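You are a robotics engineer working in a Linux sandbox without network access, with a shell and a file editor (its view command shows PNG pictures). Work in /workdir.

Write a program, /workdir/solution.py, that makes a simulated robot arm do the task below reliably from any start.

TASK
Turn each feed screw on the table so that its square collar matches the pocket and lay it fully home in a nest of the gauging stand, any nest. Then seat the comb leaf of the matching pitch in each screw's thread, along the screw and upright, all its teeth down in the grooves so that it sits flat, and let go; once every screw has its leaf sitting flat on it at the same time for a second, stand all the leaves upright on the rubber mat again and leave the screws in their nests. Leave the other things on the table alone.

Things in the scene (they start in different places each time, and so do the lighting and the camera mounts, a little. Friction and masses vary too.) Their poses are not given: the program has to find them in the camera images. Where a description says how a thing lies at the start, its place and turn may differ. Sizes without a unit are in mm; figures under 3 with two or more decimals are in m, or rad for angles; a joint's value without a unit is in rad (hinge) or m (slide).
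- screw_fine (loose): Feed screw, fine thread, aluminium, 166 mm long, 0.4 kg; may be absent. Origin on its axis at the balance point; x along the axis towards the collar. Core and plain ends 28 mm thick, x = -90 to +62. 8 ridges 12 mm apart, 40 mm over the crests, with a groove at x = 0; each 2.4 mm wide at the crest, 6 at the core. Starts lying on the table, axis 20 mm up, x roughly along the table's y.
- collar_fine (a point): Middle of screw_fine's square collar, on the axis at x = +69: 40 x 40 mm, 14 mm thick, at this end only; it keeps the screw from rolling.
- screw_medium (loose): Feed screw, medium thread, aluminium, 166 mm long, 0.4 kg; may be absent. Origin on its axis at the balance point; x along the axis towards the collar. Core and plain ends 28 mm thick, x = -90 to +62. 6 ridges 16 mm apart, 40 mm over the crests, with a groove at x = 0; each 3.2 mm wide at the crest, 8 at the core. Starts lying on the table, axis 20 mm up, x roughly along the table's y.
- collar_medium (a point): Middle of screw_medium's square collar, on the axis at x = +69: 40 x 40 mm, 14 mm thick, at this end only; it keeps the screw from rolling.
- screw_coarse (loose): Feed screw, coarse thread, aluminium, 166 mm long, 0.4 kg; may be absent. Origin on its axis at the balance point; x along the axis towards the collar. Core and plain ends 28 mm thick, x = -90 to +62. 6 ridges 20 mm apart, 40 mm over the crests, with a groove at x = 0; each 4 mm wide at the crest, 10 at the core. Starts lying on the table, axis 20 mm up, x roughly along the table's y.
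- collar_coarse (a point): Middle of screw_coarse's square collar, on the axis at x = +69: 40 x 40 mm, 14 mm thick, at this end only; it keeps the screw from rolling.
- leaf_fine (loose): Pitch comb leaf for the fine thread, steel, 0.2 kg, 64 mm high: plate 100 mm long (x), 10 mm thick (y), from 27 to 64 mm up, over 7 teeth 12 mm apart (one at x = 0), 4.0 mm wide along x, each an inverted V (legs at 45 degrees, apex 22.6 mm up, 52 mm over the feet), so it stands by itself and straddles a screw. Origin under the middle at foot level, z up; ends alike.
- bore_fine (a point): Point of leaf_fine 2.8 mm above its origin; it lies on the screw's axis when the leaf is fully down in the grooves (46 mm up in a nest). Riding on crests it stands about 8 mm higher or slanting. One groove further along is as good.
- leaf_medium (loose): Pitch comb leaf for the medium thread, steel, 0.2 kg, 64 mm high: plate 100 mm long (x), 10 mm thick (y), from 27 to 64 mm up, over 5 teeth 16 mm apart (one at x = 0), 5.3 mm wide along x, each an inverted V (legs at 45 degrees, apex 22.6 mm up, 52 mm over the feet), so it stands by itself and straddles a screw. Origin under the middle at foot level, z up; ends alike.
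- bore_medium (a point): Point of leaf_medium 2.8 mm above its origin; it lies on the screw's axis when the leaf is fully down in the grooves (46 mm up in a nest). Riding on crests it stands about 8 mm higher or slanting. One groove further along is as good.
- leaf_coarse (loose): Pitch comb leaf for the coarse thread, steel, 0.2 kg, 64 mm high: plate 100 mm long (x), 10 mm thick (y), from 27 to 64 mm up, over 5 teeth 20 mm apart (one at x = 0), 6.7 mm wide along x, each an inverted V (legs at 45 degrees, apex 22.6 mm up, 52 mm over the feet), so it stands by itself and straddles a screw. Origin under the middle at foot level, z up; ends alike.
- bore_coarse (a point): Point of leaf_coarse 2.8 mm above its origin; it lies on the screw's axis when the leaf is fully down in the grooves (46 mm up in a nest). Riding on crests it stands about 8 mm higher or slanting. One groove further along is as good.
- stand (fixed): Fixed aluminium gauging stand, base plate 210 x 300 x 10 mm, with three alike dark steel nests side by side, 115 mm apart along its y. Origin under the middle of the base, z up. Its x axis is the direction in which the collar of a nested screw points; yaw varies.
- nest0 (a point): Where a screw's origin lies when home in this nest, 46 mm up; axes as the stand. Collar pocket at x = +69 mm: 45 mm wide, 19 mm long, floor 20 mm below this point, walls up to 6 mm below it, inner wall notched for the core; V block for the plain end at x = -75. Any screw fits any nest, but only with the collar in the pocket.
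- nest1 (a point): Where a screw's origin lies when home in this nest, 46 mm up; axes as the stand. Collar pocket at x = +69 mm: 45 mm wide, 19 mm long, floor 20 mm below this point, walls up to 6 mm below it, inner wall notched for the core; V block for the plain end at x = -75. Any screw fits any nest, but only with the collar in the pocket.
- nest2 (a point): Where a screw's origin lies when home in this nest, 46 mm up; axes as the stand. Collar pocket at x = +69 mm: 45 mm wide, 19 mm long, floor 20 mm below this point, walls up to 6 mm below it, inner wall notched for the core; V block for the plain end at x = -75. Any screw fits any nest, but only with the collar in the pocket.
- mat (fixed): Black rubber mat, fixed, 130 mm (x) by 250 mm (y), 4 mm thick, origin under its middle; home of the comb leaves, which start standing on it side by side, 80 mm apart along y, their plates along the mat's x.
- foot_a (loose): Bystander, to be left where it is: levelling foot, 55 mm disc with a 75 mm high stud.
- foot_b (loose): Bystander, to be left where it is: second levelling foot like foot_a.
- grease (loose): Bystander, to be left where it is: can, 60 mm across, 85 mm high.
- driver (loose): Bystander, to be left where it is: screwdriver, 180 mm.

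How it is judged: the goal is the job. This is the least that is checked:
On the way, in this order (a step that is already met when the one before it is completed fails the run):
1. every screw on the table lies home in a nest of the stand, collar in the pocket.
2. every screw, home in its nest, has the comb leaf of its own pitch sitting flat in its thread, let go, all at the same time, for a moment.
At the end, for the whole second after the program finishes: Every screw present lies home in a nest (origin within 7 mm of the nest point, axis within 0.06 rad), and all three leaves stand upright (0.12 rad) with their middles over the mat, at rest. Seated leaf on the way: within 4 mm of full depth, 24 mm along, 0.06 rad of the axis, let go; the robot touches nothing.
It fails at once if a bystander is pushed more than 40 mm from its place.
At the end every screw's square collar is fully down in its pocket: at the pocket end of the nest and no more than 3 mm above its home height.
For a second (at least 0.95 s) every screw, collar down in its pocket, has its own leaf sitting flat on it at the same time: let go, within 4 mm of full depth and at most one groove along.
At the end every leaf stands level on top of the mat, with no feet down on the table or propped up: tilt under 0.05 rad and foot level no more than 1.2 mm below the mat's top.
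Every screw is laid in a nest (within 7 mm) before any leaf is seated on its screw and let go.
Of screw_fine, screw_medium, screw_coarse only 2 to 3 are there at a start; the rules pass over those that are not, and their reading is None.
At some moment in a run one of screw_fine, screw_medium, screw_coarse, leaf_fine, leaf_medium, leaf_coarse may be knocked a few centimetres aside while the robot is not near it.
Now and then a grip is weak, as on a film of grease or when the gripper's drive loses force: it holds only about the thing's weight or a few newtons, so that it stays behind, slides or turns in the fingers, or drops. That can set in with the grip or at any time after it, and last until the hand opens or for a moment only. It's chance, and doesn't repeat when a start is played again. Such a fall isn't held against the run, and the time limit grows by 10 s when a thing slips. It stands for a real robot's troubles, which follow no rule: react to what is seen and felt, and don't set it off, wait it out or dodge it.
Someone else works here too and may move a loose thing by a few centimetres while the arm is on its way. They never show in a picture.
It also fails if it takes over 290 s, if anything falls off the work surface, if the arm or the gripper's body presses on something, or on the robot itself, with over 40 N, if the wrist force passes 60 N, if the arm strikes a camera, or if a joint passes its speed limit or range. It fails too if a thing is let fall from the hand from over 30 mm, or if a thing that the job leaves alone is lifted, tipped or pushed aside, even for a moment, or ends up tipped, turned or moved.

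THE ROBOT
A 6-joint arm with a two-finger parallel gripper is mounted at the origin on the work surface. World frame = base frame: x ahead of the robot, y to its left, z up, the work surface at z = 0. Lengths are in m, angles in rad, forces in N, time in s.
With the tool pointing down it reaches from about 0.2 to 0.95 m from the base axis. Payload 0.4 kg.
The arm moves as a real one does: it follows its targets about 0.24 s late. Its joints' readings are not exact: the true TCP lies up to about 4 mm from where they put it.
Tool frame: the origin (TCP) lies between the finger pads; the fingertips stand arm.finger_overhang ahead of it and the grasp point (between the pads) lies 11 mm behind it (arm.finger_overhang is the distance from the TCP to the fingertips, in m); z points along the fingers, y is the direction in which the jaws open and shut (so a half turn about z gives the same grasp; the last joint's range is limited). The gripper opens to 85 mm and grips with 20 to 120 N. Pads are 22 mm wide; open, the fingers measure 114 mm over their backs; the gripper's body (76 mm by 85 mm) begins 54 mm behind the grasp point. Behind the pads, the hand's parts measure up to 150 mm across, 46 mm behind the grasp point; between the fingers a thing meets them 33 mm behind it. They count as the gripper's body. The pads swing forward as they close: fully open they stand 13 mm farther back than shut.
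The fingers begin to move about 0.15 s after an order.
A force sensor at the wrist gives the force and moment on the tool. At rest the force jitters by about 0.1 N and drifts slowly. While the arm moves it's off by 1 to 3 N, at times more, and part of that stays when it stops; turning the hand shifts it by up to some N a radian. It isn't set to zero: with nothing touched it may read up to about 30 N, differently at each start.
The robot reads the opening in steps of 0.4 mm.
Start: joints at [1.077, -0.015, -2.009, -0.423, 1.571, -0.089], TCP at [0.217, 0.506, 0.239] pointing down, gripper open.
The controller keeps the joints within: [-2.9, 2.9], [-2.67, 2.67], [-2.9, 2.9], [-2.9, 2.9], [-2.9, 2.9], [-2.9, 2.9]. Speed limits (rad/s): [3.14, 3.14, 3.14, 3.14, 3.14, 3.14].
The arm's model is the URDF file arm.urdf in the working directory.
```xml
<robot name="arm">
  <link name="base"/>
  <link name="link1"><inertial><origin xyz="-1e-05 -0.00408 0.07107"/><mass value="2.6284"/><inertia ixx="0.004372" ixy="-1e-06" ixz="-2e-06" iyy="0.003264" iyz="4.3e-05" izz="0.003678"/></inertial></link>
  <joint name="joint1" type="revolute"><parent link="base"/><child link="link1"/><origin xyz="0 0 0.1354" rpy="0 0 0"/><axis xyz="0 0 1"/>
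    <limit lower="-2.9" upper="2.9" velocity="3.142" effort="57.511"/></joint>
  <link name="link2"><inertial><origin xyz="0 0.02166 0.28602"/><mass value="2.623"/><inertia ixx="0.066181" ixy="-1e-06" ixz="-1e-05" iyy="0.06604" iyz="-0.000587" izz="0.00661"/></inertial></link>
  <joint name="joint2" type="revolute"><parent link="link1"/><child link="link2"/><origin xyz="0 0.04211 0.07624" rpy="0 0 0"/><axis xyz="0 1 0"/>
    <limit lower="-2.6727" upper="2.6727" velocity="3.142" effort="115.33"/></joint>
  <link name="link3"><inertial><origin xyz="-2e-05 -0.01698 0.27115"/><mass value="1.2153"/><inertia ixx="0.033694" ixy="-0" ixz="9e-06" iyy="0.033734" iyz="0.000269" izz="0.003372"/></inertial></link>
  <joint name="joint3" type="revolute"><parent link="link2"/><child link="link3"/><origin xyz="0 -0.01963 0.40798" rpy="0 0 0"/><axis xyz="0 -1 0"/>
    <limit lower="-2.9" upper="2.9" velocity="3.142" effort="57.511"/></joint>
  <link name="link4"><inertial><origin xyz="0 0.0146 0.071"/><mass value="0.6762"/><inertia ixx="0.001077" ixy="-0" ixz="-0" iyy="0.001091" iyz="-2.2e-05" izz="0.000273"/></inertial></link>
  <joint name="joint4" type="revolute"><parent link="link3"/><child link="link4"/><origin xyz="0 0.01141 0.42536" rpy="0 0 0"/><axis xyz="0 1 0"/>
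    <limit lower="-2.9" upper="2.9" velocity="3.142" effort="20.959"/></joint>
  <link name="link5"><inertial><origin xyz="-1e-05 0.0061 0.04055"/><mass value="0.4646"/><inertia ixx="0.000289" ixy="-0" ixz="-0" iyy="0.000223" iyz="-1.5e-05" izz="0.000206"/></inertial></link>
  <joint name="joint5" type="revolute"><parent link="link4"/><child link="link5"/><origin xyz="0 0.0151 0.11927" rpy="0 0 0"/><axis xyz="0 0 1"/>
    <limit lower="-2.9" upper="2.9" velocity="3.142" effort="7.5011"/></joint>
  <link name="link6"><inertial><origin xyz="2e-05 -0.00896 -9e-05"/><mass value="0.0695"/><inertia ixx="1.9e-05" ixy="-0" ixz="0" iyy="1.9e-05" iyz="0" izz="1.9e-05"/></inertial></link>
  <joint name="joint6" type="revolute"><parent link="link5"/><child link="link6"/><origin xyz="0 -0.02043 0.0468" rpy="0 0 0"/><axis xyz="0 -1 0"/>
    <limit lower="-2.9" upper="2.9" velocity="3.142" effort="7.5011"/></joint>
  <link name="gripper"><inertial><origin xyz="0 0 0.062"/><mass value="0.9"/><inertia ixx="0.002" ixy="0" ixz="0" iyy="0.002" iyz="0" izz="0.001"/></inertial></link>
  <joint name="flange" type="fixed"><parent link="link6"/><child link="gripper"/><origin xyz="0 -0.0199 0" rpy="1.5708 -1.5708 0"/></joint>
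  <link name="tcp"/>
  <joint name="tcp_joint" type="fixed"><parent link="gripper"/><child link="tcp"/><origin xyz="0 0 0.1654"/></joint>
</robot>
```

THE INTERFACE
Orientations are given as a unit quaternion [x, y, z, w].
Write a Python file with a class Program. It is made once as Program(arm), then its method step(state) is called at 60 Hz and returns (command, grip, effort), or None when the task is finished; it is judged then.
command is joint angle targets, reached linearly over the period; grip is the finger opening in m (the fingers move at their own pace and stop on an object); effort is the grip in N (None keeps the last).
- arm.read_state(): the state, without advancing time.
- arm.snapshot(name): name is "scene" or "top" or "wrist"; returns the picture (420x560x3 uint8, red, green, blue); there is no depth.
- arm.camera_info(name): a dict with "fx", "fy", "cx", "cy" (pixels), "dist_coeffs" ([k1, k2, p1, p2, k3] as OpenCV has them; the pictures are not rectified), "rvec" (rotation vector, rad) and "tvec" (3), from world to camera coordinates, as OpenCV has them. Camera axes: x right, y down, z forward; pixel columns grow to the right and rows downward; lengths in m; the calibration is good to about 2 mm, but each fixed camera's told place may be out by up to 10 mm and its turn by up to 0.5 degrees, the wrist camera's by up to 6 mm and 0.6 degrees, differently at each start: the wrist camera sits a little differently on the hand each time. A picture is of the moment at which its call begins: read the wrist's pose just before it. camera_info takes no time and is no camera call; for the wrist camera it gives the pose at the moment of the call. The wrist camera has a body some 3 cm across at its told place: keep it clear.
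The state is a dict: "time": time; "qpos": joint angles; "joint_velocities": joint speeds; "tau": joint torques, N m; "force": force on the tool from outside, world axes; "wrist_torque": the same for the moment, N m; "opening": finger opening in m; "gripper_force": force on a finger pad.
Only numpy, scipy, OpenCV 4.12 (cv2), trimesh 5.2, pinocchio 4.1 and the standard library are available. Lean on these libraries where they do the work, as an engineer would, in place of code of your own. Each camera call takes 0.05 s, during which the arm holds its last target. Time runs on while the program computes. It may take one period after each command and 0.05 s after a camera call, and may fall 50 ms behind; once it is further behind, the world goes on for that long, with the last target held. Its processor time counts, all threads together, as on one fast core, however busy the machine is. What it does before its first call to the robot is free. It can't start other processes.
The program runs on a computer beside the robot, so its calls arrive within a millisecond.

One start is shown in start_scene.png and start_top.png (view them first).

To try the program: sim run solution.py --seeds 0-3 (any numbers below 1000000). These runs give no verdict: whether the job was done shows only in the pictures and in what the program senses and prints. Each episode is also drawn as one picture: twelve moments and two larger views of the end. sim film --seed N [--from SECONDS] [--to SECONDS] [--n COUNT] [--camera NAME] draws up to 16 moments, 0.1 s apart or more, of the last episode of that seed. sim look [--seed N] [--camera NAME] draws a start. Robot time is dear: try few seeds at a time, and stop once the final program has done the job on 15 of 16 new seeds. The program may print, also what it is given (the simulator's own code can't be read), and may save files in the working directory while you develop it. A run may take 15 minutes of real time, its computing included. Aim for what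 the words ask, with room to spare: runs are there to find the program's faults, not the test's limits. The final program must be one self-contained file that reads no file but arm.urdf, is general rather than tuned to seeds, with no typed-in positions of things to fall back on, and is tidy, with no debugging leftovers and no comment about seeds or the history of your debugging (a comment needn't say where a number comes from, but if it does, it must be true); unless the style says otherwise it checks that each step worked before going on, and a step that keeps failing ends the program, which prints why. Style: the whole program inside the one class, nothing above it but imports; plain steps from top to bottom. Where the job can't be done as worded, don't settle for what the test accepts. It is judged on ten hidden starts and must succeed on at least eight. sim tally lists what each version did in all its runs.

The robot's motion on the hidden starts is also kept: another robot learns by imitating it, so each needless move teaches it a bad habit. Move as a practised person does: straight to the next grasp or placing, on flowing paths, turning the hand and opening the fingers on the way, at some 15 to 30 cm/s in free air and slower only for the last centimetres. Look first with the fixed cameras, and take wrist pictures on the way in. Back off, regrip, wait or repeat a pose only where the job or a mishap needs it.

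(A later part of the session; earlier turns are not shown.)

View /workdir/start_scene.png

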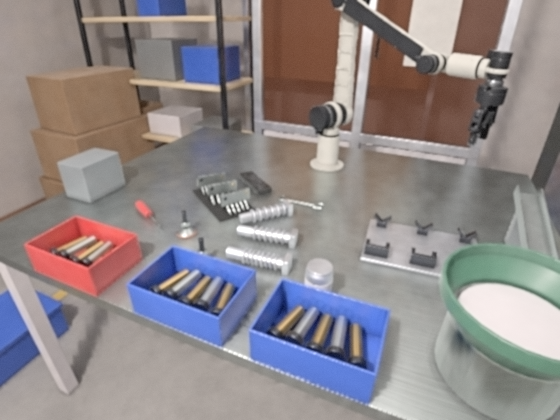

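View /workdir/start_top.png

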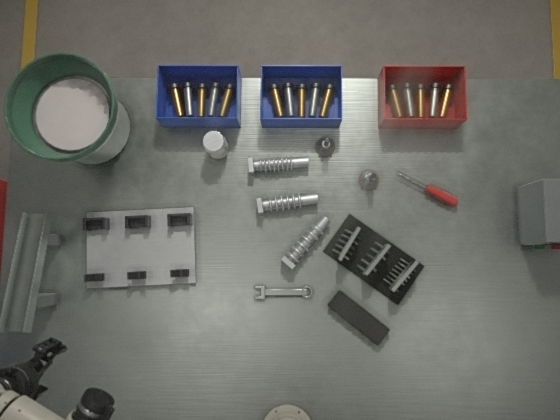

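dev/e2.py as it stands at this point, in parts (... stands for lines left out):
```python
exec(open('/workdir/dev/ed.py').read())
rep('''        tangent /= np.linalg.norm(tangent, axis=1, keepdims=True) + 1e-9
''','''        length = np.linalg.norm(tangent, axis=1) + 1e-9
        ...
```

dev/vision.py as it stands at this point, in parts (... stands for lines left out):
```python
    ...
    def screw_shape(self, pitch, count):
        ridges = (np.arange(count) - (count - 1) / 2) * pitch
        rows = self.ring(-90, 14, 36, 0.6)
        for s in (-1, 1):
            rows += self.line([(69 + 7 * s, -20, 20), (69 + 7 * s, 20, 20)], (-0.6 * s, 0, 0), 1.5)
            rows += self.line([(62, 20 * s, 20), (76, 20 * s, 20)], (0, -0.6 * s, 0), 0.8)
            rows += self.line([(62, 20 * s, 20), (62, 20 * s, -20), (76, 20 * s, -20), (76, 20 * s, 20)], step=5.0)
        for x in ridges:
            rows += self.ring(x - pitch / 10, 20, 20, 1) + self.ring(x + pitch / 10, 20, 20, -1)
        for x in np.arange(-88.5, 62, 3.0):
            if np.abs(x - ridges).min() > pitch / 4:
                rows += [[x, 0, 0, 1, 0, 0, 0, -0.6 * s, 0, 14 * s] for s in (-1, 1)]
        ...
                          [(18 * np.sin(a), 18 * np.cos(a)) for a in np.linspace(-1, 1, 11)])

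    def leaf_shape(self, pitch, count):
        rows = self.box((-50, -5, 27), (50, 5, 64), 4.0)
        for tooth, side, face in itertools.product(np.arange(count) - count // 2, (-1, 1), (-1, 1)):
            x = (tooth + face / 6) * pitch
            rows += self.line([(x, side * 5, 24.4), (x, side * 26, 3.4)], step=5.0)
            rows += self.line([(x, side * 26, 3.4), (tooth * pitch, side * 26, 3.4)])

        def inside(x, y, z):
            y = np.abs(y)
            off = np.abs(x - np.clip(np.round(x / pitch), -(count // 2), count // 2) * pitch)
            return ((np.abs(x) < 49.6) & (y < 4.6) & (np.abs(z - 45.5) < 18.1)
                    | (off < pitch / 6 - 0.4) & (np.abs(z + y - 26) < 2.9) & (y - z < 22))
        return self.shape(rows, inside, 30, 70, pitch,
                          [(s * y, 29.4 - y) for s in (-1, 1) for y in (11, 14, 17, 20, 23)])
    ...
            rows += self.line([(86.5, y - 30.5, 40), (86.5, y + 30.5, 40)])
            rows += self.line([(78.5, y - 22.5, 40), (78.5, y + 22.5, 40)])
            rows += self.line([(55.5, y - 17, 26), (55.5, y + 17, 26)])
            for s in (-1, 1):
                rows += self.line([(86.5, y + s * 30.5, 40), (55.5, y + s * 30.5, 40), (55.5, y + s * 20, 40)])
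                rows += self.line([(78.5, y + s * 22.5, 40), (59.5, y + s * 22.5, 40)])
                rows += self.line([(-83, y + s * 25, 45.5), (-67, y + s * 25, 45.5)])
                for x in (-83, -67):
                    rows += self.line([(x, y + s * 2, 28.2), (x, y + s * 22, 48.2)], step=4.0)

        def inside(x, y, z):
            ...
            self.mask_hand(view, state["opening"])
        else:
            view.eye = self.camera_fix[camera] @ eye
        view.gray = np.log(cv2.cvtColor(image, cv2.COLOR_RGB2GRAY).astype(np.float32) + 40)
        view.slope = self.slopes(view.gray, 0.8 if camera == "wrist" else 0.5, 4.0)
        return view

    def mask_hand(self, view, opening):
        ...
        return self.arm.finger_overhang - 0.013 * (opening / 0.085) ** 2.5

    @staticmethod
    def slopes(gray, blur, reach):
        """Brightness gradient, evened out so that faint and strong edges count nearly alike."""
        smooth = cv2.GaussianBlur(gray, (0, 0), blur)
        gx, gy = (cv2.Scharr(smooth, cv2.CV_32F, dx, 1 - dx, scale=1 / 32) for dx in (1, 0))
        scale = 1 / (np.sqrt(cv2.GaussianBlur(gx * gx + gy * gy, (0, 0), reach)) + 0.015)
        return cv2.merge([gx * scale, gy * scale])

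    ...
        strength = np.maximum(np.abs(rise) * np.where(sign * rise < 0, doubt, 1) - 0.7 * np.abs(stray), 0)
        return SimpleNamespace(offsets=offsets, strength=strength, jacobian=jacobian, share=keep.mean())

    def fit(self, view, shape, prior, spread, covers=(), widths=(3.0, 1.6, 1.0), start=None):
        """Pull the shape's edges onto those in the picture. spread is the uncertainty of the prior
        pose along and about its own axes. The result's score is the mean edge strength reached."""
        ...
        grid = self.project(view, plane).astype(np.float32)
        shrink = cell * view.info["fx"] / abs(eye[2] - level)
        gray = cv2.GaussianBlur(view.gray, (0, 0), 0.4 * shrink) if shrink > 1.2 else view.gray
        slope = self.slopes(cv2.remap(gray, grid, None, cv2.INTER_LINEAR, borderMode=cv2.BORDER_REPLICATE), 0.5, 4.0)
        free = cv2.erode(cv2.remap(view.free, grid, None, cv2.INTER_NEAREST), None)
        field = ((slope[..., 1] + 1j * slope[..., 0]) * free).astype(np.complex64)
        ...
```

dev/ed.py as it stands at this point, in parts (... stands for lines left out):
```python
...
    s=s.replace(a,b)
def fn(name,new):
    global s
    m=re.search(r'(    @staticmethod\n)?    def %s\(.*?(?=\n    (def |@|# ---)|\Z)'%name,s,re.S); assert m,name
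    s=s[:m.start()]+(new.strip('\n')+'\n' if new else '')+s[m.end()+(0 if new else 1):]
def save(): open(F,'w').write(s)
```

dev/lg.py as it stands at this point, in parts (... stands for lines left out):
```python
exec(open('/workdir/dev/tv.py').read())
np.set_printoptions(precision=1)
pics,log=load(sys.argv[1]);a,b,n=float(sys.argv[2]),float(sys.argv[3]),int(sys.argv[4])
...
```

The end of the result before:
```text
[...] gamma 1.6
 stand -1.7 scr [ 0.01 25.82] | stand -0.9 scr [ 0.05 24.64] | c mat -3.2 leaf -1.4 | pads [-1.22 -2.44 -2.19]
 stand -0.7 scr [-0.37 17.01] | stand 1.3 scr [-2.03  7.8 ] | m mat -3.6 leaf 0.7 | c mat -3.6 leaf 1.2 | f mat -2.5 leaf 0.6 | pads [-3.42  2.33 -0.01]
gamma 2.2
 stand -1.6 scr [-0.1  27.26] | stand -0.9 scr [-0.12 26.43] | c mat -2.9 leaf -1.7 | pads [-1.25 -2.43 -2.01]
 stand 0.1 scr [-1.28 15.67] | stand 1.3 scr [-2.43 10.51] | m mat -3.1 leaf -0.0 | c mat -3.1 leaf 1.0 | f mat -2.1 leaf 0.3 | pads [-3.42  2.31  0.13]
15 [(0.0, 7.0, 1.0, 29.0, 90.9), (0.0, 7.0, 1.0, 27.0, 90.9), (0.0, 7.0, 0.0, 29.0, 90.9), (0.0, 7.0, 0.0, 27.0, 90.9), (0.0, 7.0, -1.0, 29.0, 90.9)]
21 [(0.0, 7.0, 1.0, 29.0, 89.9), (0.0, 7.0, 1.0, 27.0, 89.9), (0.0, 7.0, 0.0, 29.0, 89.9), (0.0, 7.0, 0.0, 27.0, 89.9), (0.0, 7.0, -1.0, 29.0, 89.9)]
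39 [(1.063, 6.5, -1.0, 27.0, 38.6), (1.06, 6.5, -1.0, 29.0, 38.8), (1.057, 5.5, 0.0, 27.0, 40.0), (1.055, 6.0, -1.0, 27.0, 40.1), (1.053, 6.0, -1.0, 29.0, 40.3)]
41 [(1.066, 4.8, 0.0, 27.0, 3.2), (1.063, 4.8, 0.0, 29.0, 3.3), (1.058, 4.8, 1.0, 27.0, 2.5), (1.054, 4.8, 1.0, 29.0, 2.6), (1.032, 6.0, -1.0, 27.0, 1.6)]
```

```bash
cd /workdir; cat > dev/e3.py <<'E'
exec(open('/workdir/dev/ed.py').read())
# ---- image processing
rep('''        view.gray = np.log(cv2.cvtColor(image, cv2.COLOR_RGB2GRAY).astype(np.float32) + 40)
        view.slope = self.slopes(view.gray, 0.8 if camera == "wrist" else 0.5, 4.0)
''','''        gray = cv2.cvtColor(image, cv2.COLOR_RGB2GRAY).astype(np.float32)
        view.gray = np.log(gray + 40)
        # Edges are placed in linear light, where the lens's blur does not shift them.
        mean = cv2.GaussianBlur(gray, (0, 0), 4)
        view.slope = self.slopes(gray * gray, 0.8 if camera == "wrist" else 0.5, 0.024 * (mean + 5) * (mean + 40))
''')
rep("def slopes(gray, blur, reach):","def slopes(gray, blur, noise):")
rep("(0, 0), reach)) + 0.015)","(0, 0), 4)) + noise)")
rep("BORDER_REPLICATE), 0.5, 4.0)","BORDER_REPLICATE), 0.5, 0.015)")
rep("(69 + 7 * s, -20, 20), (69 + 7 * s, 20, 20)","(69 + 6.7 * s, -20, 20), (69 + 6.7 * s, 20, 20)")
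rep("[(62, 20 * s, 20), (76, 20 * s, 20)]","[(62, 19.6 * s, 20), (76, 19.6 * s, 20)]")
rep('''        rows = self.box((-50, -5, 27), (50, 5, 64), 4.0)
''','''        rows = []
        for s in (-1, 1):
            rows += self.line([(-50, 5 * s, 64), (50, 5 * s, 64)], (0, -0.3 * s, 0), 2.5)
            rows += self.line([(50 * s, -5, 64), (50 * s, 5, 64)], step=0.7)
            rows += self.line([(50 * s, -5, 27), (50 * s, 5, 27)], step=1.5)
            rows += self.line([(-50, 5 * s, 64), (-50, 5 * s, 27), (50, 5 * s, 27), (50, 5 * s, 64)], step=3.5)
''')
rep("(x, side * 5, 24.4), (x, side * 26, 3.4)","(x, side * 5, 25.4), (x, side * 26.5, 3.9)")
rep("(x, side * 26, 3.4), (tooth * pitch, side * 26, 3.4)","(x, side * 26.5, 3.9), (tooth * pitch, side * 26.5, 3.9)")
rep("np.abs(z + y - 26) < 2.9","np.abs(z + y - 26.5) < 3.3")
rep("29.4 - y","30.4 - y")
fn('box','')
rep('''    LEVEL = (0.004, 0.004, 0.004, 0.012, 0.012, 0.05)
    FAR = (0.01, 0.01, 0.002, 0.003, 0.003, 0.1)
    GRIPPED = (0.003, 0.001, 0.003, 0.008, 0.015, 0.01)
    LOOSE = (0.01, 0.01, 0.01, 0.2, 0.2, 0.1)
''','''    FAR = (0.01, 0.01, 0.002, 0.003, 0.003, 0.1)
    LEVEL = (0.004, 0.004, 0.003, 0.01, 0.01, 0.05)
    RESTING = (0.004, 0.004, 0.0004, 0.005, 0.005, 0.05)
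    NESTED = (0.001, 0.001, 0.0004, 0.005, 0.003, 0.005)
    SEATED = (0.002, 0.0005, 0.0004, 0.02, 0.004, 0.008)
    GRIPPED = (0.003, 0.0007, 0.0005, 0.005, 0.005, 0.006)
    TILTED = (0.005, 0.005, 0.005, 0.05, 0.05, 0.05)
    LOOSE = (0.01, 0.01, 0.01, 0.2, 0.2, 0.1)
''')
a=s.index("        # grasp: TCP height");b=s.index("        for screw, leaf in zip(self.screws, self.leaves):")
s=s[:a]+'''        self.screws = [self.thing("screw_" + kind, self.screw_shape(pitch, ridges), screw=True, nest=None)
                       for kind, (pitch, ridges, _) in self.KINDS.items()]
        self.leaves = [self.thing("leaf_" + kind, self.leaf_shape(pitch, teeth), screw=False, slot=None, teeth=teeth)
                       for kind, (pitch, _, teeth) in self.KINDS.items()]
'''+s[b:]
fn('thing','''
    def thing(self, name, shape, **facts):
        """pose: where it was last seen; spread: how well its support fixes that pose; near: seen there
        by the wrist camera; from_top: where the top camera put it; lost: missed there since."""
        return SimpleNamespace(name=name, shape=shape, pose=None, spread=self.LEVEL, near=False, from_top=None,
                               lost=False, failures=0, **facts)
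''')
fn('work','''
    def work(self, gauging):
        while chore := self.next_chore(gauging):
            thing, place = chore
            if thing.failures >= self.TRIES:
                raise RuntimeError(f"{thing.name} could not be brought to its place in {self.TRIES} tries")
            if thing.lost:
                yield from self.recover(thing)
            elif (yield from self.pick(thing, place)):
                yield from self.put(thing, place)
''')
fn('next_chore','''
    def next_chore(self, gauging):
        """The thing to move next and where to: "nest", "screw", "mat", or "table" to set it straight."""
        def distance(thing, pose):
            return np.linalg.norm(thing.pose[:2, 3] - pose[:2, 3])

        for thing in self.leaves + self.screws:
            if thing.lost:
                return thing, None
        astray = [screw for screw in self.screws if not self.is_at(screw, "nest")]
        fallen = [leaf for leaf in self.leaves if self.is_fallen(leaf)]
        if fallen:
            blocking = [leaf for leaf in self.leaves if leaf not in fallen and self.is_in_the_way(leaf, fallen[0])]
            return (blocking[0], "mat") if blocking else (fallen[0], "table")
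        for screw, leaf in itertools.product(astray, self.leaves):
            if distance(leaf, screw.pose) < 0.06 and not self.is_at(leaf, "mat"):
                return leaf, "mat"
        if astray:
            screw = min(astray, key=lambda screw: distance(screw, self.hand))
            return screw, "table" if abs(screw.pose[2, 1]) > 0.3 else "nest"
        if gauging:
            # The far nest first, so that no leaf is carried over a seated one.
            screws = [screw for screw in self.screws if not self.is_at(screw.mate, "screw")]
            return (max(screws, key=lambda screw: distance(screw, self.mat.pose)).mate, "screw") if screws else None
        leaves = [leaf for leaf in self.leaves if not self.is_at(leaf, "mat")]
        return (min(leaves, key=lambda leaf: distance(leaf, self.mat.pose)), "mat") if leaves else None

    @staticmethod
    def is_fallen(thing):
        return not thing.screw and thing.pose[2, 2] < 0.6

    def is_in_the_way(self, leaf, fallen):
        """Whether a leaf on the stand is so close behind a fallen one that the leaning hand would meet it."""
        behind = self.apply(fallen.pose, np.array([0, 0, 0.07]))
        return np.linalg.norm(leaf.pose[:2, 3] - behind[:2]) < 0.05 and not self.is_at(leaf, "mat")
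''')
rep('''        if thing.lost or place is None or (place == "nest" and thing.nest is None):''','''        if thing.lost or place == "table" or (place == "nest" and thing.nest is None):''')
a=s.index("    def pick(self");b=s.index("    def dropped(self")
s=s[:a]+'''    def pick(self, thing, place):
        """Come down on the thing, looking at it on the way in, and grip it."""
        grasp = thing.grasp = self.plan_grasp(thing, place)
        goal = self.grasp_goal(thing, grasp)
        self.grip = grasp.gap
        arrival = self.travel(goal + self.back(goal, grasp.depth + 0.016))
        for close in (False, True):
            if close:
                yield from self.come_within(0.008, 0.03)
            else:
                yield from self.pause(arrival - self.clock - 0.3)
            view = self.picture("wrist")
            if not self.mat.near and not thing.screw:
                yield from self.spot(view, self.mat, 0.03)
            if not (yield from self.spot(view, thing, 0.02 if close and thing.near else 0.06)):
                if not close:
                    continue
                self.halt()
                thing.lost = True
                return self.mishap(thing, "is not where it was")
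            seen = self.grasp_goal(thing, grasp)
            if self.is_at(thing, place):
                self.halt()
                return False
            if self.wrist_angle(seen) > 2.8 or (close and np.linalg.norm(seen[:3] - goal[:3]) > 0.012):
                self.halt()
                return self.mishap(thing, "has been moved")
            self.move(seen - goal, self.LIFT_SPEED, 0.3)
            goal = seen
        yield from self.come_within(grasp.play, 0.03)
        if not (yield from self.lower(goal, 0.09 if thing.spread is not self.TILTED else 0.04, 8.0)):
            thing.lost = True
            yield from self.withdraw(thing)
            return self.mishap(thing, "is hemmed in: the hand met something")

        self.grip, self.effort = 0.0, grasp.effort
        yield from self.fingers_stop()
        if not -0.007 < self.state["opening"] - grasp.width < 0.003:
            thing.lost = True
            yield from self.let_go(thing)
            return self.mishap(thing, "is not square between the fingers")
        self.held, thing.in_hand = thing, np.linalg.inv(self.hand_pose(goal)) @ self.levelled(thing.pose)
        thing.in_hand[::2, 3] = (np.linalg.inv(self.hand) @ thing.pose)[::2, 3]
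        return True

    def plan_grasp(self, thing, place):
        """Choose the grasp and the place: little turning of the wrist, and room for the hand."""
        options = []
        for grasp in self.grasps(thing):
            goal = self.grasp_goal(thing, grasp)
            cramped = max(0.008 - self.room(goal, grasp.gap, thing), 0)
            thing.in_hand = np.linalg.inv(self.hand_pose(goal)) @ self.levelled(thing.pose)
            for rank, spot in enumerate(self.spots(thing, place)):
                self.assign(thing, place, spot)
                end = self.hand_for(thing, place)
                if place == "table":
                    cramped_there = max(0.012 - self.room(end, grasp.gap, thing, loaded=True), 0)
                    cost = 2000 * cramped_there + 2 * abs(end[4]) + 5 * np.linalg.norm(end[:2] - goal[:2])
                else:
                    cost = 2 * rank + self.wrist_angle(end)
                cost += abs(goal[3] - self.goal()[3]) + abs(end[3] - goal[3]) + abs(goal[5]) + 1000 * cramped
                if max(self.wrist_angle(goal), self.wrist_angle(end)) < 2.72:
                    options.append((cost, grasp, spot))
        if not options:
            raise RuntimeError(f"the wrist cannot turn far enough for {thing.name}")
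        _, grasp, spot = min(options, key=lambda option: option[0])
        self.assign(thing, place, spot)
        self.debug("plan", thing.name, place, _, 1000 * self.grasp_goal(thing, grasp), 1000 * self.room(self.grasp_goal(thing, grasp), grasp.gap, thing))
        return grasp

    def grasps(self, thing):
        """Ways to hold the thing. hold: the hand in its frame; width: its thickness between the fingers;
        gap: the opening to come with; depth: how far the fingers pass it; play: sideways error allowed."""
        def ways(holds, **facts):
            return [SimpleNamespace(hold=hold @ self.frame(yaw=flip) @ self.DOWN, **facts)
                    for hold in holds for flip in (0, np.pi)]

        if thing.screw:
            # The ridges are round, so the hand may lean away from something tall beside the screw.
            holds = [self.frame(roll=lean) @ self.frame(z=0.008 * abs(lean) - 0.003) for lean in (0, 0.25, -0.25)]
            return ways(holds, width=0.04, gap=0.056, depth=0.024, play=0.003, effort=60)
        if not self.is_fallen(thing):
            return ways([self.frame(z=0.042)], width=0.01, gap=0.032, depth=0.023, play=0.003, effort=30)
        # A fallen leaf is pinched lengthwise by the teeth that point up, so that the hand can roll it upright.
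        side, pitch = np.sign(thing.pose[2, 1]), thing.shape.pitch / 1000
        width = (thing.teeth - 2 / 3) * pitch
        gap = min(width + 0.014, 0.085)
        if width > 0.08:
            width -= 2 * pitch
            gap = width + 0.004
        holds = [self.frame(0, side * 0.018, 0.012, roll=-side * slant) @ self.frame(z=0.006 + self.fingertip(gap) - 0.012, yaw=np.pi / 2)
                 for slant in (1.15, 1.3, 1.45, 1.55)]
        return ways(holds, width=width, gap=gap, depth=0.014, play=0.001, effort=60)

    def grasp_goal(self, thing, grasp):
        pose = self.levelled(thing.pose)
        if thing.screw:
            pose = self.frame(*pose[:3, 3], self.heading(pose), -np.arcsin(pose[2, 0]))
        return self.coordinates(pose @ grasp.hold)

    def spots(self, thing, place):
        """The places of this kind that are open to the thing, the best first."""
        if place == "nest":
            taken = [screw.nest for screw in self.screws if screw is not thing and self.is_at(screw, "nest")]
            nests = sorted(self.NESTS, key=lambda y: np.linalg.norm(
                self.apply(self.stand.pose, np.array([0, y / 1000, 0])) - self.mat.pose[:3, 3]))
            nests = nests[len(self.screws) - 1::-1] + nests[len(self.screws):]
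            return [nest for nest in nests if nest not in taken]
        if place == "table":
            # Around where the screws lay at first, the table is known to be bare.
            side = np.sign(thing.pose[2, 1])
            lie = self.frame(z=0.02) if thing.screw else (
                self.frame(y=-side * 0.0226, roll=side * 0.3) @ self.frame(y=side * 0.0226))
            yaws = np.arange(0, 2 * np.pi, np.pi / 4)
            return [self.frame(x, y, self.floor(self.frame(x, y)), yaw) @ lie for x, y in self.bare for yaw in yaws]
        return [None]

    @staticmethod
    def assign(thing, place, spot):
        if place == "nest":
            thing.nest = spot
        elif place == "table":
            thing.rest = spot

    def put(self, thing, place):
        """Carry the held thing to its place, correct its aim on the way in, lower it and let go."""
        gate = 0.021 if thing.screw else 0.016
        goal = self.hand_for(thing, place)
        arrival = self.travel(goal + self.up(gate))
        yield from self.pause(arrival - self.clock - 0.3)
        goal = yield from self.take_aim(thing, place, goal, close=False)
        for nudge in (0.0, 0.0015, -0.0015):
            yield from self.come_within(0.004, 0.025)
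            goal = yield from self.take_aim(thing, place, goal, close=True, nudge=nudge)
            yield from self.come_within(0.0008 if place in ("nest", "screw") else 0.003, 0.012)
            down = yield from self.lower(goal, 0.035, 4.0, feel=0.004)
            if down or place in ("mat", "table") or nudge < 0:
                break
            self.note(f"{thing.name} does not go down: lifting it to aim again")
            self.move(goal + self.up(gate) - self.goal(), 0.1, 0.3)
            yield from self.pause(self.time_left())
        if self.dropped():
            self.halt()
            self.held, thing.lost = None, True
            return self.mishap(thing, "slipped out of the fingers")

        target = self.target(thing, place)
        self.debug("down", thing.name, 1000 * self.difference(target, self.facing(thing.pose, target)))
        if place == "table" and not thing.screw:
            target = self.frame(*target[:2, 3], self.floor(target), self.heading(target))
        thing.pose, thing.near = target, True
        thing.spread = {"nest": self.NESTED, "screw": self.SEATED, "mat": self.RESTING, "table": self.LEVEL}[place]
        top = yield from self.let_go(thing)
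        yield from self.survey(top, None, thing)
        yield from self.pause(self.time_left() - 0.3)
        if place != "table":
            thing.lost = not (yield from self.spot(self.picture("wrist"), thing, 0.015))
        if self.is_at(thing, place):
            thing.failures = 0
        else:
            self.mishap(thing, "has been set straight" if place == "table" else "did not end up in its place")

    def take_aim(self, thing, place, goal, close, nudge=0.0):
        """See the held thing and its place in one wrist picture and steer for where the two meet."""
        if self.dropped() or (close and place in ("mat", "table")):
            return goal
        view = self.picture("wrist")
        yield from self.check_grip(view, thing)
        covers = [(thing.shape, view.hand @ thing.in_hand)]
        if place == "mat":
            yield from self.spot(view, self.mat, 0.0 if self.mat.near else 0.03, covers)
        elif place == "nest" or (place == "screw" and not close):
            yield from self.spot(view, self.stand, 0.0 if close else 0.02, covers)
        if place == "screw":
            yield from self.spot(view, thing.mate, 0.0, covers)
        better = self.hand_for(thing, place)
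        better[:3] += nudge * self.stand.pose[:3, 0]
        self.move(better - goal, 0.1, 0.25)
        return better

    def hand_for(self, thing, place):
        """Hand coordinates that bring the held thing to its place."""
        target = self.target(thing, place)
        options = [self.coordinates(self.turned(target, flip) @ np.linalg.inv(thing.in_hand))
                   for flip in ((0,) if thing.screw or place == "table" else (0, np.pi))]
        goal = min(options, key=self.wrist_angle)
        if thing.screw or place != "table":
            goal[4:] = np.clip(goal[4:], -0.45, 0.45)
            goal[:3] += (target - self.hand_pose(goal) @ thing.in_hand)[:3, 3]
        return goal

    def check_grip(self, view, thing):
        """Measure how the held thing sits in the fingers; a weak grip may have let it slide or turn."""
        expected = view.hand @ thing.in_hand
        found = yield from self.fit(view, thing.shape, expected, self.GRIPPED)
        self.debug("grip", thing.name, 1000 * self.difference(expected, found.pose), found.score, found.share)
        sunk = yield from self.fit(view, thing.shape, self.frame(z=-0.008) @ expected, self.TILTED)
        if found.score < 0.45 or sunk.score > 1.2 * found.score:
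            fits = []
            for sag, turn in itertools.product((0.004, 0.014, 0.024), (0, 0.15, -0.15, 0.35, -0.35)):
                start = view.hand @ self.frame(z=sag, pitch=turn) @ thing.in_hand
                fits.append((yield from self.fit(view, thing.shape, start, (0.008, 0.001, 0.008, 0.01, 0.2, 0.01))))
            moved = max(fits, key=lambda found: found.score)
            self.debug("slid?", 1000 * self.difference(expected, moved.pose), moved.score, sunk.score)
            if moved.score > max(1.2 * found.score, 0.4):
                self.note(f"{thing.name} has shifted in the fingers")
                found = moved
        if found.score > 0.3:
            thing.in_hand = np.linalg.inv(view.hand) @ found.pose

'''+s[b:]
rep("self.held.width * 0.6","self.held.grasp.width * 0.6")
rep('''        self.note(f"{thing.name} {text}")
''','''        self.note(f"{thing.name} {text}")
        return False
''')
fn('let_go','''
    def let_go(self, thing):
        """Open the fingers and start to withdraw. Returns a top picture taken while they open."""
        self.held, self.grip = None, thing.grasp.gap
        yield
        top = self.picture("top")
        for _ in range(60):
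            yield
            if self.state["opening"] > thing.grasp.width:
                break
        yield from self.withdraw(thing)
        return top

    def withdraw(self, thing):
        self.move(self.back(self.goal(), thing.grasp.depth + 0.028), self.LIFT_SPEED, 0.35)
        yield
''')
rep("yield from self.withdraw(thing)","self.withdraw(thing)",0)
rep("self.LIFT_SPEED, 0.35)\n        yield\n","self.LIFT_SPEED, 0.35)\n")
fn('recover','''
    def recover(self, thing):
        """Find a thing that slipped or was knocked: from where the hand is, then from higher up."""
        self.grip = max(self.grip, 0.056 if thing.screw else 0.032)
        if np.linalg.norm(thing.pose[:2, 3] - self.goal()[:2]) < 0.04:
            yield from self.pause(max(self.time_left(), 0.5))
            if (yield from self.hunt(self.picture("wrist"), thing, 0.04, 0.65)):
                return
        for height, extent, least in ((0.15, 0.09, 0.5), (0.26, 0.18, 0.4)):
            yaw = self.goal()[3]
            above = self.apply(self.frame(*thing.pose[:2, 3], height, yaw), np.array([-0.025, 0, 0]))
            self.travel(self.coordinates(self.frame(*above, yaw) @ self.DOWN))
            yield from self.come_within(0.02, 0.04)
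            self.grip = 0.085
            yield from self.pause(max(self.time_left(), 0.4))
            if (yield from self.hunt(self.picture("wrist"), thing, extent, least)):
                return
        raise RuntimeError(f"{thing.name} cannot be found")
''')
rep('''    @staticmethod
    def progress(''','''    def back(self, goal, distance):
        """A step backwards along the fingers."""
        return np.r_[-distance * self.hand_pose(goal)[:3, 2], 0, 0, 0]

    @staticmethod
    def progress(''')
rep("def travel(self, end, ignore=None):","def travel(self, end):")
rep("span = np.linalg.norm(across[:2]) + 0.09 * abs(across[3])","span = np.linalg.norm(across[:2]) + 0.09 * np.abs(across[3:]).sum()")
rep("np.outer(shares, across), ignore)","np.outer(shares, across))")
rep("np.abs(delta[4:]).max(), 0.1)","np.abs(delta[4:]).max() / 0.9, 0.1)")
fn('obstacles','''
    def obstacles(self, ignore):
        things = [thing for thing in (self.stand, *self.screws, *self.leaves) if thing is not ignore]
        return np.vstack([self.apply(thing.pose, thing.shape.place[::2]) for thing in things]
                         + [post + self.top_error(self.frame(*post[0])) for post in self.posts])

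    def hand_points(self, opening, load=None):
        """Points on the fingers, knuckles, body, camera and wrist, and on a load, in the tool frame."""
        side, tip = opening / 2, self.fingertip(opening)
        levels = ((0.011, side + 0.007, tip), (0.011, side + 0.014, tip - 0.025), (0.02, side + 0.016, tip - 0.042),
                  (0.014, side + 0.033, tip - 0.048), (0.014, 0.068, -0.085), (0.038, 0.043, -0.065),
                  (0.038, 0.038, -0.11), (0.04, 0.04, -0.16), (0.045, 0.045, -0.21), (0.045, 0.045, -0.25))
        points = [(a * x, b * y, z) for x, y, z in levels for a in (-1, 0, 1) for b in (-1, 1)]
        points += [(x, 0, z) for x, z in ((0.038, -0.065), (-0.038, -0.065), (0.07, -0.112), (0.095, -0.134))]
        return np.vstack([points] + ([self.apply(load.in_hand, load.shape.place[::5])] if load else []))

    def room(self, goal, opening, thing, loaded=False):
        """How far the hand stays from the things around it, and its body and the forearm from the table."""
        pose = self.hand_pose(goal)
        parts = self.apply(pose, self.hand_points(opening, thing if loaded else None))
        points = self.obstacles(thing)
        points = points[np.linalg.norm(points[:, :2] - goal[:2], axis=1) < (0.3 if loaded else 0.16)]
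        gaps = np.hypot(np.linalg.norm(parts[:, None, :2] - points[:, :2], axis=2),
                        np.maximum(parts[:, None, 2] - points[:, 2], 0))
        outward = pose[:2, 2] @ goal[:2] / np.linalg.norm(goal[:2])
        forearm = self.apply(pose, np.array([0, 0, -0.2]))[2] - 0.12 * outward - 0.07
        return min(gaps.min(initial=1.0), parts[12:64, 2].min() - self.floor(pose), forearm)
''')
fn('clear_heights','''
    def clear_heights(self, path):
        """For each point of a path, the TCP height at which the hand and its load clear everything."""
        def cells(points):
            return tuple(np.clip((points[:, :2] + 1.0) / 0.008, 0, 249).astype(int).T)

        relief, points = np.full((250, 250), 0.025, np.float32), self.obstacles(self.held)
        np.maximum.at(relief, cells(points), points[:, 2])
        relief = cv2.dilate(relief, np.ones((5, 5)))
        body = self.hand_points(self.grip if self.held is None else self.held.grasp.width, self.held)
        parts = (self.apply(self.hand_pose(point * (1, 1, 0, 1, 1, 1)), body) for point in path)
        return np.array([(relief[cells(points)] - points[:, 2]).max() + 0.012 for points in parts])
''')
rep("off = self.coordinates(self.hand, goal[3]) - goal","off = self.coordinates(self.hand, goal[3]) - goal")
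rep('''        self.move(goal - self.goal() + self.up(feel / 2), speed, 0.3)''','''        if self.dropped():
            return True
        self.move(goal - self.goal() + self.up(feel / 2), speed, 0.3)''')
rep("self.base = self.coordinates(self.hand, 0.0)","self.base = self.coordinates(self.hand)")
fn('coordinates','''
    def coordinates(self, hand, yaw_near=None):
        """The hand's coordinates, by default with the yaw that the last joint reaches most easily."""
        roll, pitch, yaw = pin.rpy.matrixToRpy((hand @ self.DOWN)[:3, :3])
        if yaw_near is None:
            yaw_near = self.bearing(hand)
        return np.r_[hand[:3, 3], yaw_near + (yaw - yaw_near + np.pi) % (2 * np.pi) - np.pi, pitch, roll]

    def bearing(self, hand):
        """The hand's yaw with the last joint at zero."""
        x, y, _ = self.apply(hand, np.array([0, 0, -0.185]))
        return np.arctan2(y, x) - 0.049 / np.hypot(x, y)

    def wrist_angle(self, goal):
        return abs(self.bearing(self.hand_pose(goal)) - goal[3])

    def levelled(self, pose):
        """The pose without its tilt, if that is within the error of measuring."""
        return self.frame(*pose[:3, 3], self.heading(pose)) if pose[2, 2] > np.cos(0.04) else pose
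''')
rep('''        self.screws = [screw for screw, _ in sightings]
''','''        self.screws = [screw for screw, _ in sightings]
        lay = [pose[:2, 3] for _, pose in sightings]
        self.bare = [(a + b) / 2 for a, b in itertools.combinations_with_replacement(lay, 2)]
''')
fn('spot','''
    def spot(self, view, thing, extent, covers=()):
        """Find the thing in a wrist picture, up to `extent` from where it was, and keep its new pose."""
        loose = thing.shape.pitch is not None
        found = yield from self.fit(view, thing.shape, thing.pose, thing.spread, covers)
        stay = found.score
        if extent:
            yaws = np.arange(-4, 5) * (0.08 if extent > 0.03 else 0.03) if loose else [0.0]
            options = yield from self.search(view, thing.shape, thing.pose, (extent, extent), yaws,
                                             0.0015 if loose else 0.003, 3 if extent > 0.03 else 1)
            best = max(options, key=lambda option: option.score * (
                min(self.rhythm(view, thing.shape, option.pose), 0.5) if loose and not self.is_fallen(thing) else 1))
            bonus = 1.25 if thing.spread in (self.NESTED, self.SEATED) else 1.0
            rival = bonus * found.score
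            for yaw in (0, -0.04, 0.04) if loose else (0,):
                other = yield from self.fit(view, thing.shape, self.turned(best.pose, yaw), thing.spread, covers)
                if other.score > rival:
                    found, rival = other, other.score
        self.debug("spot", thing.name, extent, 1000 * self.difference(thing.pose, found.pose), found.score, stay, found.share, "z", 1000 * found.pose[2, 3])
        if found.score < 0.4 or found.share < 0.2:
            return False
        self.keep(thing, found.pose)
        return True
''')
rep('''        yield from self.spot(view, self.stand, 0.03, least=0.6)
''','''        if self.in_sight(view, self.stand, self.stand.pose) > 0.3:
            yield from self.spot(view, self.stand, 0.03)
''')
rep("covers=(), widths=(3.0, 1.6, 1.0)","covers=(), widths=(3.5, 2.0, 1.2, 1.0)")
fn('hunt','''
    def hunt(self, view, thing, extent, least):
        """Find the thing in a wrist picture, however it has come to lie."""
        x, y = thing.pose[:2, 3]
        lies = ([(z, 0) for z in (0.02, 0.032, 0.046, 0.06)] if thing.screw else
                [(0.005, 0), (0.043, 0), (0.031, 1.9), (0.035, 1.4), (0.035, 0.9), (0.04, 0.4)])
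        others = [other for other in (self.screws if thing.screw else self.leaves) if other is not thing and not other.lost]
        fits = []
        for z, roll in lies:
            guess = self.frame(x, y, self.floor(thing.pose) + z, roll=roll)
            yaws = np.arange(0, 2 * np.pi if thing.screw or roll else np.pi, 0.08)
            for option in (yield from self.search(view, thing.shape, guess, (extent, extent), yaws, 0.002, 3)):
                found = yield from self.fit(view, thing.shape, option.pose, self.LEVEL)
                self.debug("hunt", z, roll, option.score, 1000 * self.coordinates(found.pose @ self.DOWN), found.score, found.share, self.rhythm(view, thing.shape, found.pose))
                if found.share > 0.5 and all(np.linalg.norm((other.pose - found.pose)[:2, 3]) > 0.03 for other in others) and (
                        not thing.screw or self.rhythm(view, thing.shape, found.pose) > 0.3):
                    fits.append(found)
            if any(found.score > (0.68 if thing.screw else 0.9) for found in fits):
                break
        if not fits:
            return False
        fits.sort(key=lambda found: -found.score)
        best, rival, spread = fits[0], 1.1 * fits[0].score, self.LEVEL
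        for found, (pitch, roll) in itertools.product(fits[:2], ((0, 0), (0.15, 0), (-0.15, 0), (0, 0.3), (0, -0.3))):
            start = found.pose @ self.frame(pitch=pitch, roll=roll * (2 if thing.screw else 1))
            found = yield from self.fit(view, thing.shape, start, self.LOOSE, widths=(5.0, 3.5, 2.0, 1.2, 1.0))
            if found.score > rival and found.share > 0.5:
                best, rival, spread = found, found.score, self.TILTED
        self.debug("hunted", 1000 * self.coordinates(best.pose @ self.DOWN), best.score, fits[0].score)
        if best.score < least:
            return False
        if thing.screw:
            roll = self.coordinates(best.pose @ self.DOWN)[5]
            best.pose = best.pose @ self.frame(roll=-np.pi / 2 * round(roll / (np.pi / 2)))
        self.keep(thing, best.pose)
        thing.spread = self.TILTED if best.pose[2, 2] < 0.99 else spread
        return True
''')
fn('loose_fit','')
fn('keep','''
    def keep(self, thing, pose):
        """Take a wrist sighting. Those of the stand and the mat also show how far the top camera is out."""
        thing.pose, thing.near, thing.lost = pose, True, False
        for other in [self.stand, self.mat, *self.screws, *self.leaves]:
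            if not other.near:
                other.pose = self.frame(*self.top_error(other.pose)) @ other.from_top
                if self.mat.near and other in self.leaves:
                    x, y, _ = other.pose[:3, 3]
                    other.pose[2, 3] = self.apply(self.mat.pose, self.apply(np.linalg.inv(self.mat.pose), other.pose[:3, 3]) * (1, 1, 0))[2] + 0.004
                    other.spread = self.RESTING

    def floor(self, pose):
        """The table's height near a pose, from the stand and the mat."""
        fixtures = (self.stand.pose, self.mat.pose)
        weights = [1 / (np.linalg.norm(fixture[:2, 3] - pose[:2, 3]) + 0.02) ** 2 for fixture in fixtures]
        return np.average([fixture[2, 3] for fixture in fixtures], weights=weights)
''')
rep("                    x, y, _ = other.pose[:3, 3]\n","")
fn('survey','''
    def survey(self, top, wrist, skip=None):
        """Check that the things in sight are still where they were left."""
        for thing in self.screws + self.leaves:
            covered = thing.screw and np.linalg.norm(thing.pose[:2, 3] - thing.mate.pose[:2, 3]) < 0.025
            if thing is skip or thing.lost or covered:
                continue
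            if wrist and self.in_sight(wrist, thing, thing.pose) > 0.6:
                thing.lost = not (yield from self.spot(wrist, thing, 0.015))
            else:
                yield from self.check_from_top(top, thing)
''')
rep('''        if options and options[0].score > 1.3 * here.score:
            self.note(f"{thing.name} has been moved")
            thing.from_top, thing.near = options[0].pose, False
            thing.pose = error @ thing.from_top
''','''        if options and options[0].score > 1.3 * here.score:
            self.note(f"{thing.name} has been moved")
            thing.pose = error @ options[0].pose
            if thing.spread in (self.NESTED, self.SEATED, self.TILTED):
                thing.lost = True
            else:
                thing.from_top, thing.near = options[0].pose, False
''')
rep("return not thing.screw and thing.pose[2, 2] < 0.6","return not thing.screw and thing.pose[2, 2] < 0.6")
rep("SimpleNamespace(name=name, shape=shape, pose=None,","SimpleNamespace(name=name, shape=shape, pose=None,")
save()
E
python3 dev/e3.py && cat > dev/t8.py <<'E'
exec(open('/workdir/dev/tv.py').read())
for seed in sys.argv[1:]:
  pics,log=load(seed);print(seed)
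  for k,p in enumerate(pics[:-1]):
    if p['cam']!='wrist' or p['held'] or k<5: continue
    v=V(p);N=pics[k+1]['poses'];o=''
    for sn in [n for n in N if n[:3]=='scr']:
        ln='leaf'+sn[5:];S=N[sn]
        if S[2,3]<.035: continue
        seat=P.frame(*S[:3,3],P.heading(S))@P.frame(z=-.0028);sh=T[ln].shape
        if P.in_sight(v,T[ln],seat)<.5: continue
        rs=[run(P.fit(v,sh,seat@P.frame(x*sh.pitch/1000),P.SEATED)) for x in (0,.5,1,-1)]
        on=np.linalg.norm((N[ln]-S)[:2,3])<.03
        r=run(P.fit(v,T[sn].shape,S,P.LEVEL))
        print(k,ln[5],'ON ' if on else 'off',np.array([r.score for r in rs]),P.difference(seat,rs[0].pose).round(4)*1000,'scr %.2f pitch %.0f'%(r.score,1000*P.difference(N['stand'],r.pose)[4]))
E
python3 dev/t8.py 1 2
```

```text
1
7 f off [0.15 0.18 0.23 0.22] [ 0.  -0.3  0.1 30.8 -0.8 -3.3] scr 0.81 pitch 18
13 m off [0.24 0.3  0.27 0.27] [-1.7 -0.7  0.1 27.3  0.5 -2.6] scr 0.80 pitch 12
19 f ON  [0.47 0.36 0.36 0.39] [  0.3  -0.1  -0.4 -12.2  -2.4  -2.1] scr 0.62 pitch 14
25 f ON  [0.61 0.69 0.66 0.56] [  1.1   0.6   0.1 -11.8  -0.2   4.8] scr 0.70 pitch 22
25 m ON  [0.57 0.48 0.54 0.49] [  0.5  -0.1  -0.3 -10.6  -0.4  -1.7] scr 0.71 pitch 8
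27 f ON  [0.65 0.67 0.63 0.62] [ 2.   0.5  0.  -9.9  0.2  2.2] scr 0.64 pitch 13
27 m ON  [0.62 0.47 0.54 0.48] [  0.7  -0.   -0.2 -10.1  -1.3  -5. ] scr 0.67 pitch 11
28 f ON  [0.67 0.58 0.65 0.63] [  0.3   0.3  -0.2 -14.3  -3.5   1.9] scr 0.71 pitch 19
28 m ON  [0.46 0.43 0.41 0.42] [ -0.1   0.   -0.1 -14.2  -2.   -4.4] scr 0.79 pitch 16
29 f ON  [0.53 0.38 0.5  0.36] [  0.7   0.1  -0.4 -16.5  -2.8  -6. ] scr 0.63 pitch 13
29 m ON  [0.64 0.47 0.47 0.49] [  0.1   0.1  -0.1 -13.9   0.9  -3.8] scr 0.63 pitch 15
30 f ON  [0.5  0.34 0.39 0.4 ] [  0.8  -0.1  -0.3 -13.4   0.7  -6.5] scr 0.64 pitch 11
30 m ON  [0.65 0.48 0.47 0.52] [  0.1  -0.2   0.  -17.3  -0.1  -3.4] scr 0.68 pitch 13
31 f ON  [0.49 0.38 0.44 0.41] [  0.7  -0.1  -0.3 -16.9  -0.7  -1.2] scr 0.57 pitch 15
31 m ON  [0.66 0.5  0.48 0.51] [  0.1  -0.1  -0.  -15.6   0.8  -3.9] scr 0.64 pitch 14
33 f ON  [0.54 0.38 0.53 0.47] [ 0.4  0.2 -0.4 -9.3 -2.5 -5.7] scr 0.57 pitch 14
33 m ON  [0.66 0.51 0.48 0.53] [  0.1  -0.   -0.  -14.8   0.7  -5.6] scr 0.63 pitch 17
34 f ON  [0.64 0.63 0.66 0.6 ] [  0.3   0.5  -0.  -10.7  -1.2   0.3] scr 0.69 pitch 21
34 m ON  [0.51 0.43 0.46 0.46] [ -0.1   0.3  -0.2 -11.4  -1.9  -0.8] scr 0.77 pitch 15
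35 f ON  [0.65 0.64 0.62 0.65] [ 1.8  0.5  0.  -9.2 -0.3  3.5] scr 0.64 pitch 13
35 m ON  [0.8  0.7  0.73 0.68] [ 0.3  0.2 -0.3 -6.8 -2.7 -3.9] scr 0.62 pitch 7
36 f ON  [0.64 0.63 0.68 0.6 ] [ 1.7  0.6  0.  -7.8 -0.2  4.2] scr 0.68 pitch 19
36 m ON  [0.68 0.57 0.64 0.55] [-0.   0.6 -0.2  2.3 -2.9 -6.9] scr 0.66 pitch 12
37 f ON  [0.72 0.66 0.64 0.62] [ 1.2  0.6  0.  -8.2  0.5  3.9] scr 0.63 pitch 19
37 m off [0.7  0.59 0.64 0.59] [ 0.6  0.5 -0.2 -1.7 -0.4 -4.4] scr 0.63 pitch 8
42 f off [0.25 0.28 0.3  0.32] [ 2.5  0.4 -0.   0.7 -0.1 -2.1] scr 0.63 pitch 21
42 m off [0.16 0.24 0.24 0.17] [ 0.5 -0.2  0.1  6.8 -0.3 -1.4] scr 0.72 pitch 13
43 f off [0.27 0.23 0.24 0.24] [ 2.2  0.3 -0.1 -3.8  0.  -3.8] scr 0.61 pitch 17
44 f off [0.29 0.27 0.25 0.28] [  2.6   0.4  -0.1 -37.5   0.6  -0.1] scr 0.63 pitch 17
45 f off [0.27 0.26 0.27 0.25] [-2.6  0.1  0.1 32.4  0.5 -4.4] scr 0.61 pitch 19
45 m off [0.26 0.28 0.29 0.25] [ -4.5   0.4  -0.2 -18.6  -0.1   2.5] scr 0.71 pitch 11
46 f off [0.28 0.33 0.31 0.33] [ 8.3 -0.1  0.  32.7  1.7 -0. ] scr 0.60 pitch 22
46 m off [0.19 0.23 0.27 0.2 ] [-4.4 -0.3  0.1 10.8 -0.5 -0.9] scr 0.57 pitch 21
47 f off [0.28 0.3  0.31 0.29] [ 8.4 -0.3  0.1 41.1  1.8 -2.4] scr 0.59 pitch 22
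47 m off [0.19 0.25 0.24 0.22] [-4.5 -0.3  0.1 12.3 -0.5 -0.4] scr 0.55 pitch 21
48 f off [0.19 0.2  0.22 0.18] [ 4.2 -0.4 -0.   9.3 -0.1 -3.2] scr 0.67 pitch 18
51 f off [0.23 0.27 0.27 0.3 ] [ 1.7 -0.  -0.   3.3 -0.2 -3. ] scr 0.63 pitch 18
51 m off [0.2  0.37 0.36 0.16] [  0.8   0.4  -0.1 -15.3   0.4   0.8] scr 0.76 pitch 13
52 f off [0.25 0.24 0.23 0.27] [-3.1  0.   0.1 43.1 -1.3 -5.9] scr 0.62 pitch 19
52 m off [0.21 0.32 0.31 0.23] [  0.6   0.4  -0.2 -21.    0.4   1.7] scr 0.75 pitch 12
53 f off [0.24 0.23 0.25 0.21] [ 4.1 -0.4 -0.   1.3  0.3 -1.8] scr 0.67 pitch 19
2
7 m off [0.18 0.24 0.22 0.23] [  1.7   0.5  -0.4 -17.6  -4.8   1.8] scr 0.83 pitch 6
13 c off [0.22 0.3  0.25 0.29] [ -0.8  -0.6   0.1 -16.2  -1.8  -1. ] scr 0.82 pitch -5
19 m ON  [0.5  0.44 0.44 0.39] [ 0.3 -0.1 -0.1 -6.   0.1  2.2] scr 0.80 pitch 4
25 m ON  [0.67 0.61 0.61 0.59] [  1.3   0.5   0.2 -10.5   0.3   5.7] scr 0.75 pitch 10
25 c ON  [0.53 0.47 0.43 0.42] [ 0.6 -0.3 -0.1 -6.6  0.4 -2. ] scr 0.75 pitch 2
27 m ON  [0.63 0.54 0.49 0.49] [ 1.5  0.3  0.  -7.1  1.6  4.3] scr 0.64 pitch 8
27 c ON  [0.51 0.43 0.51 0.38] [ 1.  -0.2 -0.  -5.4 -0.4 -3.3] scr 0.72 pitch 0
28 m ON  [0.58 0.54 0.52 0.51] [ 1.5  0.2  0.  -8.8  1.8  3.2] scr 0.62 pitch 9
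28 c ON  [0.51 0.47 0.46 0.39] [ 0.9 -0.2  0.  -5.9  0.  -3.7] scr 0.72 pitch 2
29 m ON  [0.65 0.52 0.51 0.48] [ 1.2  0.3 -0.  -5.5  0.3  3.3] scr 0.63 pitch 6
29 c ON  [0.47 0.42 0.5  0.39] [ 0.8 -0.2  0.  -6.6 -0.2 -3.7] scr 0.69 pitch -0
30 m ON  [0.69 0.57 0.51 0.54] [ 1.5  0.2 -0.  -6.2  1.2  4.1] scr 0.61 pitch 7
30 c ON  [0.52 0.47 0.5  0.36] [ 1.  -0.3  0.1 -5.7  0.1 -4.2] scr 0.71 pitch 1
31 m ON  [0.61 0.54 0.48 0.47] [ 1.6  0.2 -0.  -7.4  0.9  4.5] scr 0.61 pitch 8
31 c off [0.52 0.47 0.47 0.34] [ 1.2 -0.3  0.1 -5.5  0.1  1.6] scr 0.71 pitch 0
36 m ON  [0.51 0.38 0.47 0.41] [  0.3   0.7   0.  -16.7  -2.2   2.7] scr 0.69 pitch 6
36 c off [0.33 0.38 0.4  0.31] [  2.1   0.7  -0.2 -64.7   0.4  -0.1] scr 0.75 pitch 6
37 m off [0.47 0.46 0.41 0.38] [  0.5   0.1  -0.1 -10.5  -0.2  -4.5] scr 0.74 pitch -3
37 c off [0.19 0.22 0.29 0.17] [  1.5   0.1  -0.1 -12.1  -0.4   0.7] scr 0.70 pitch 5
```

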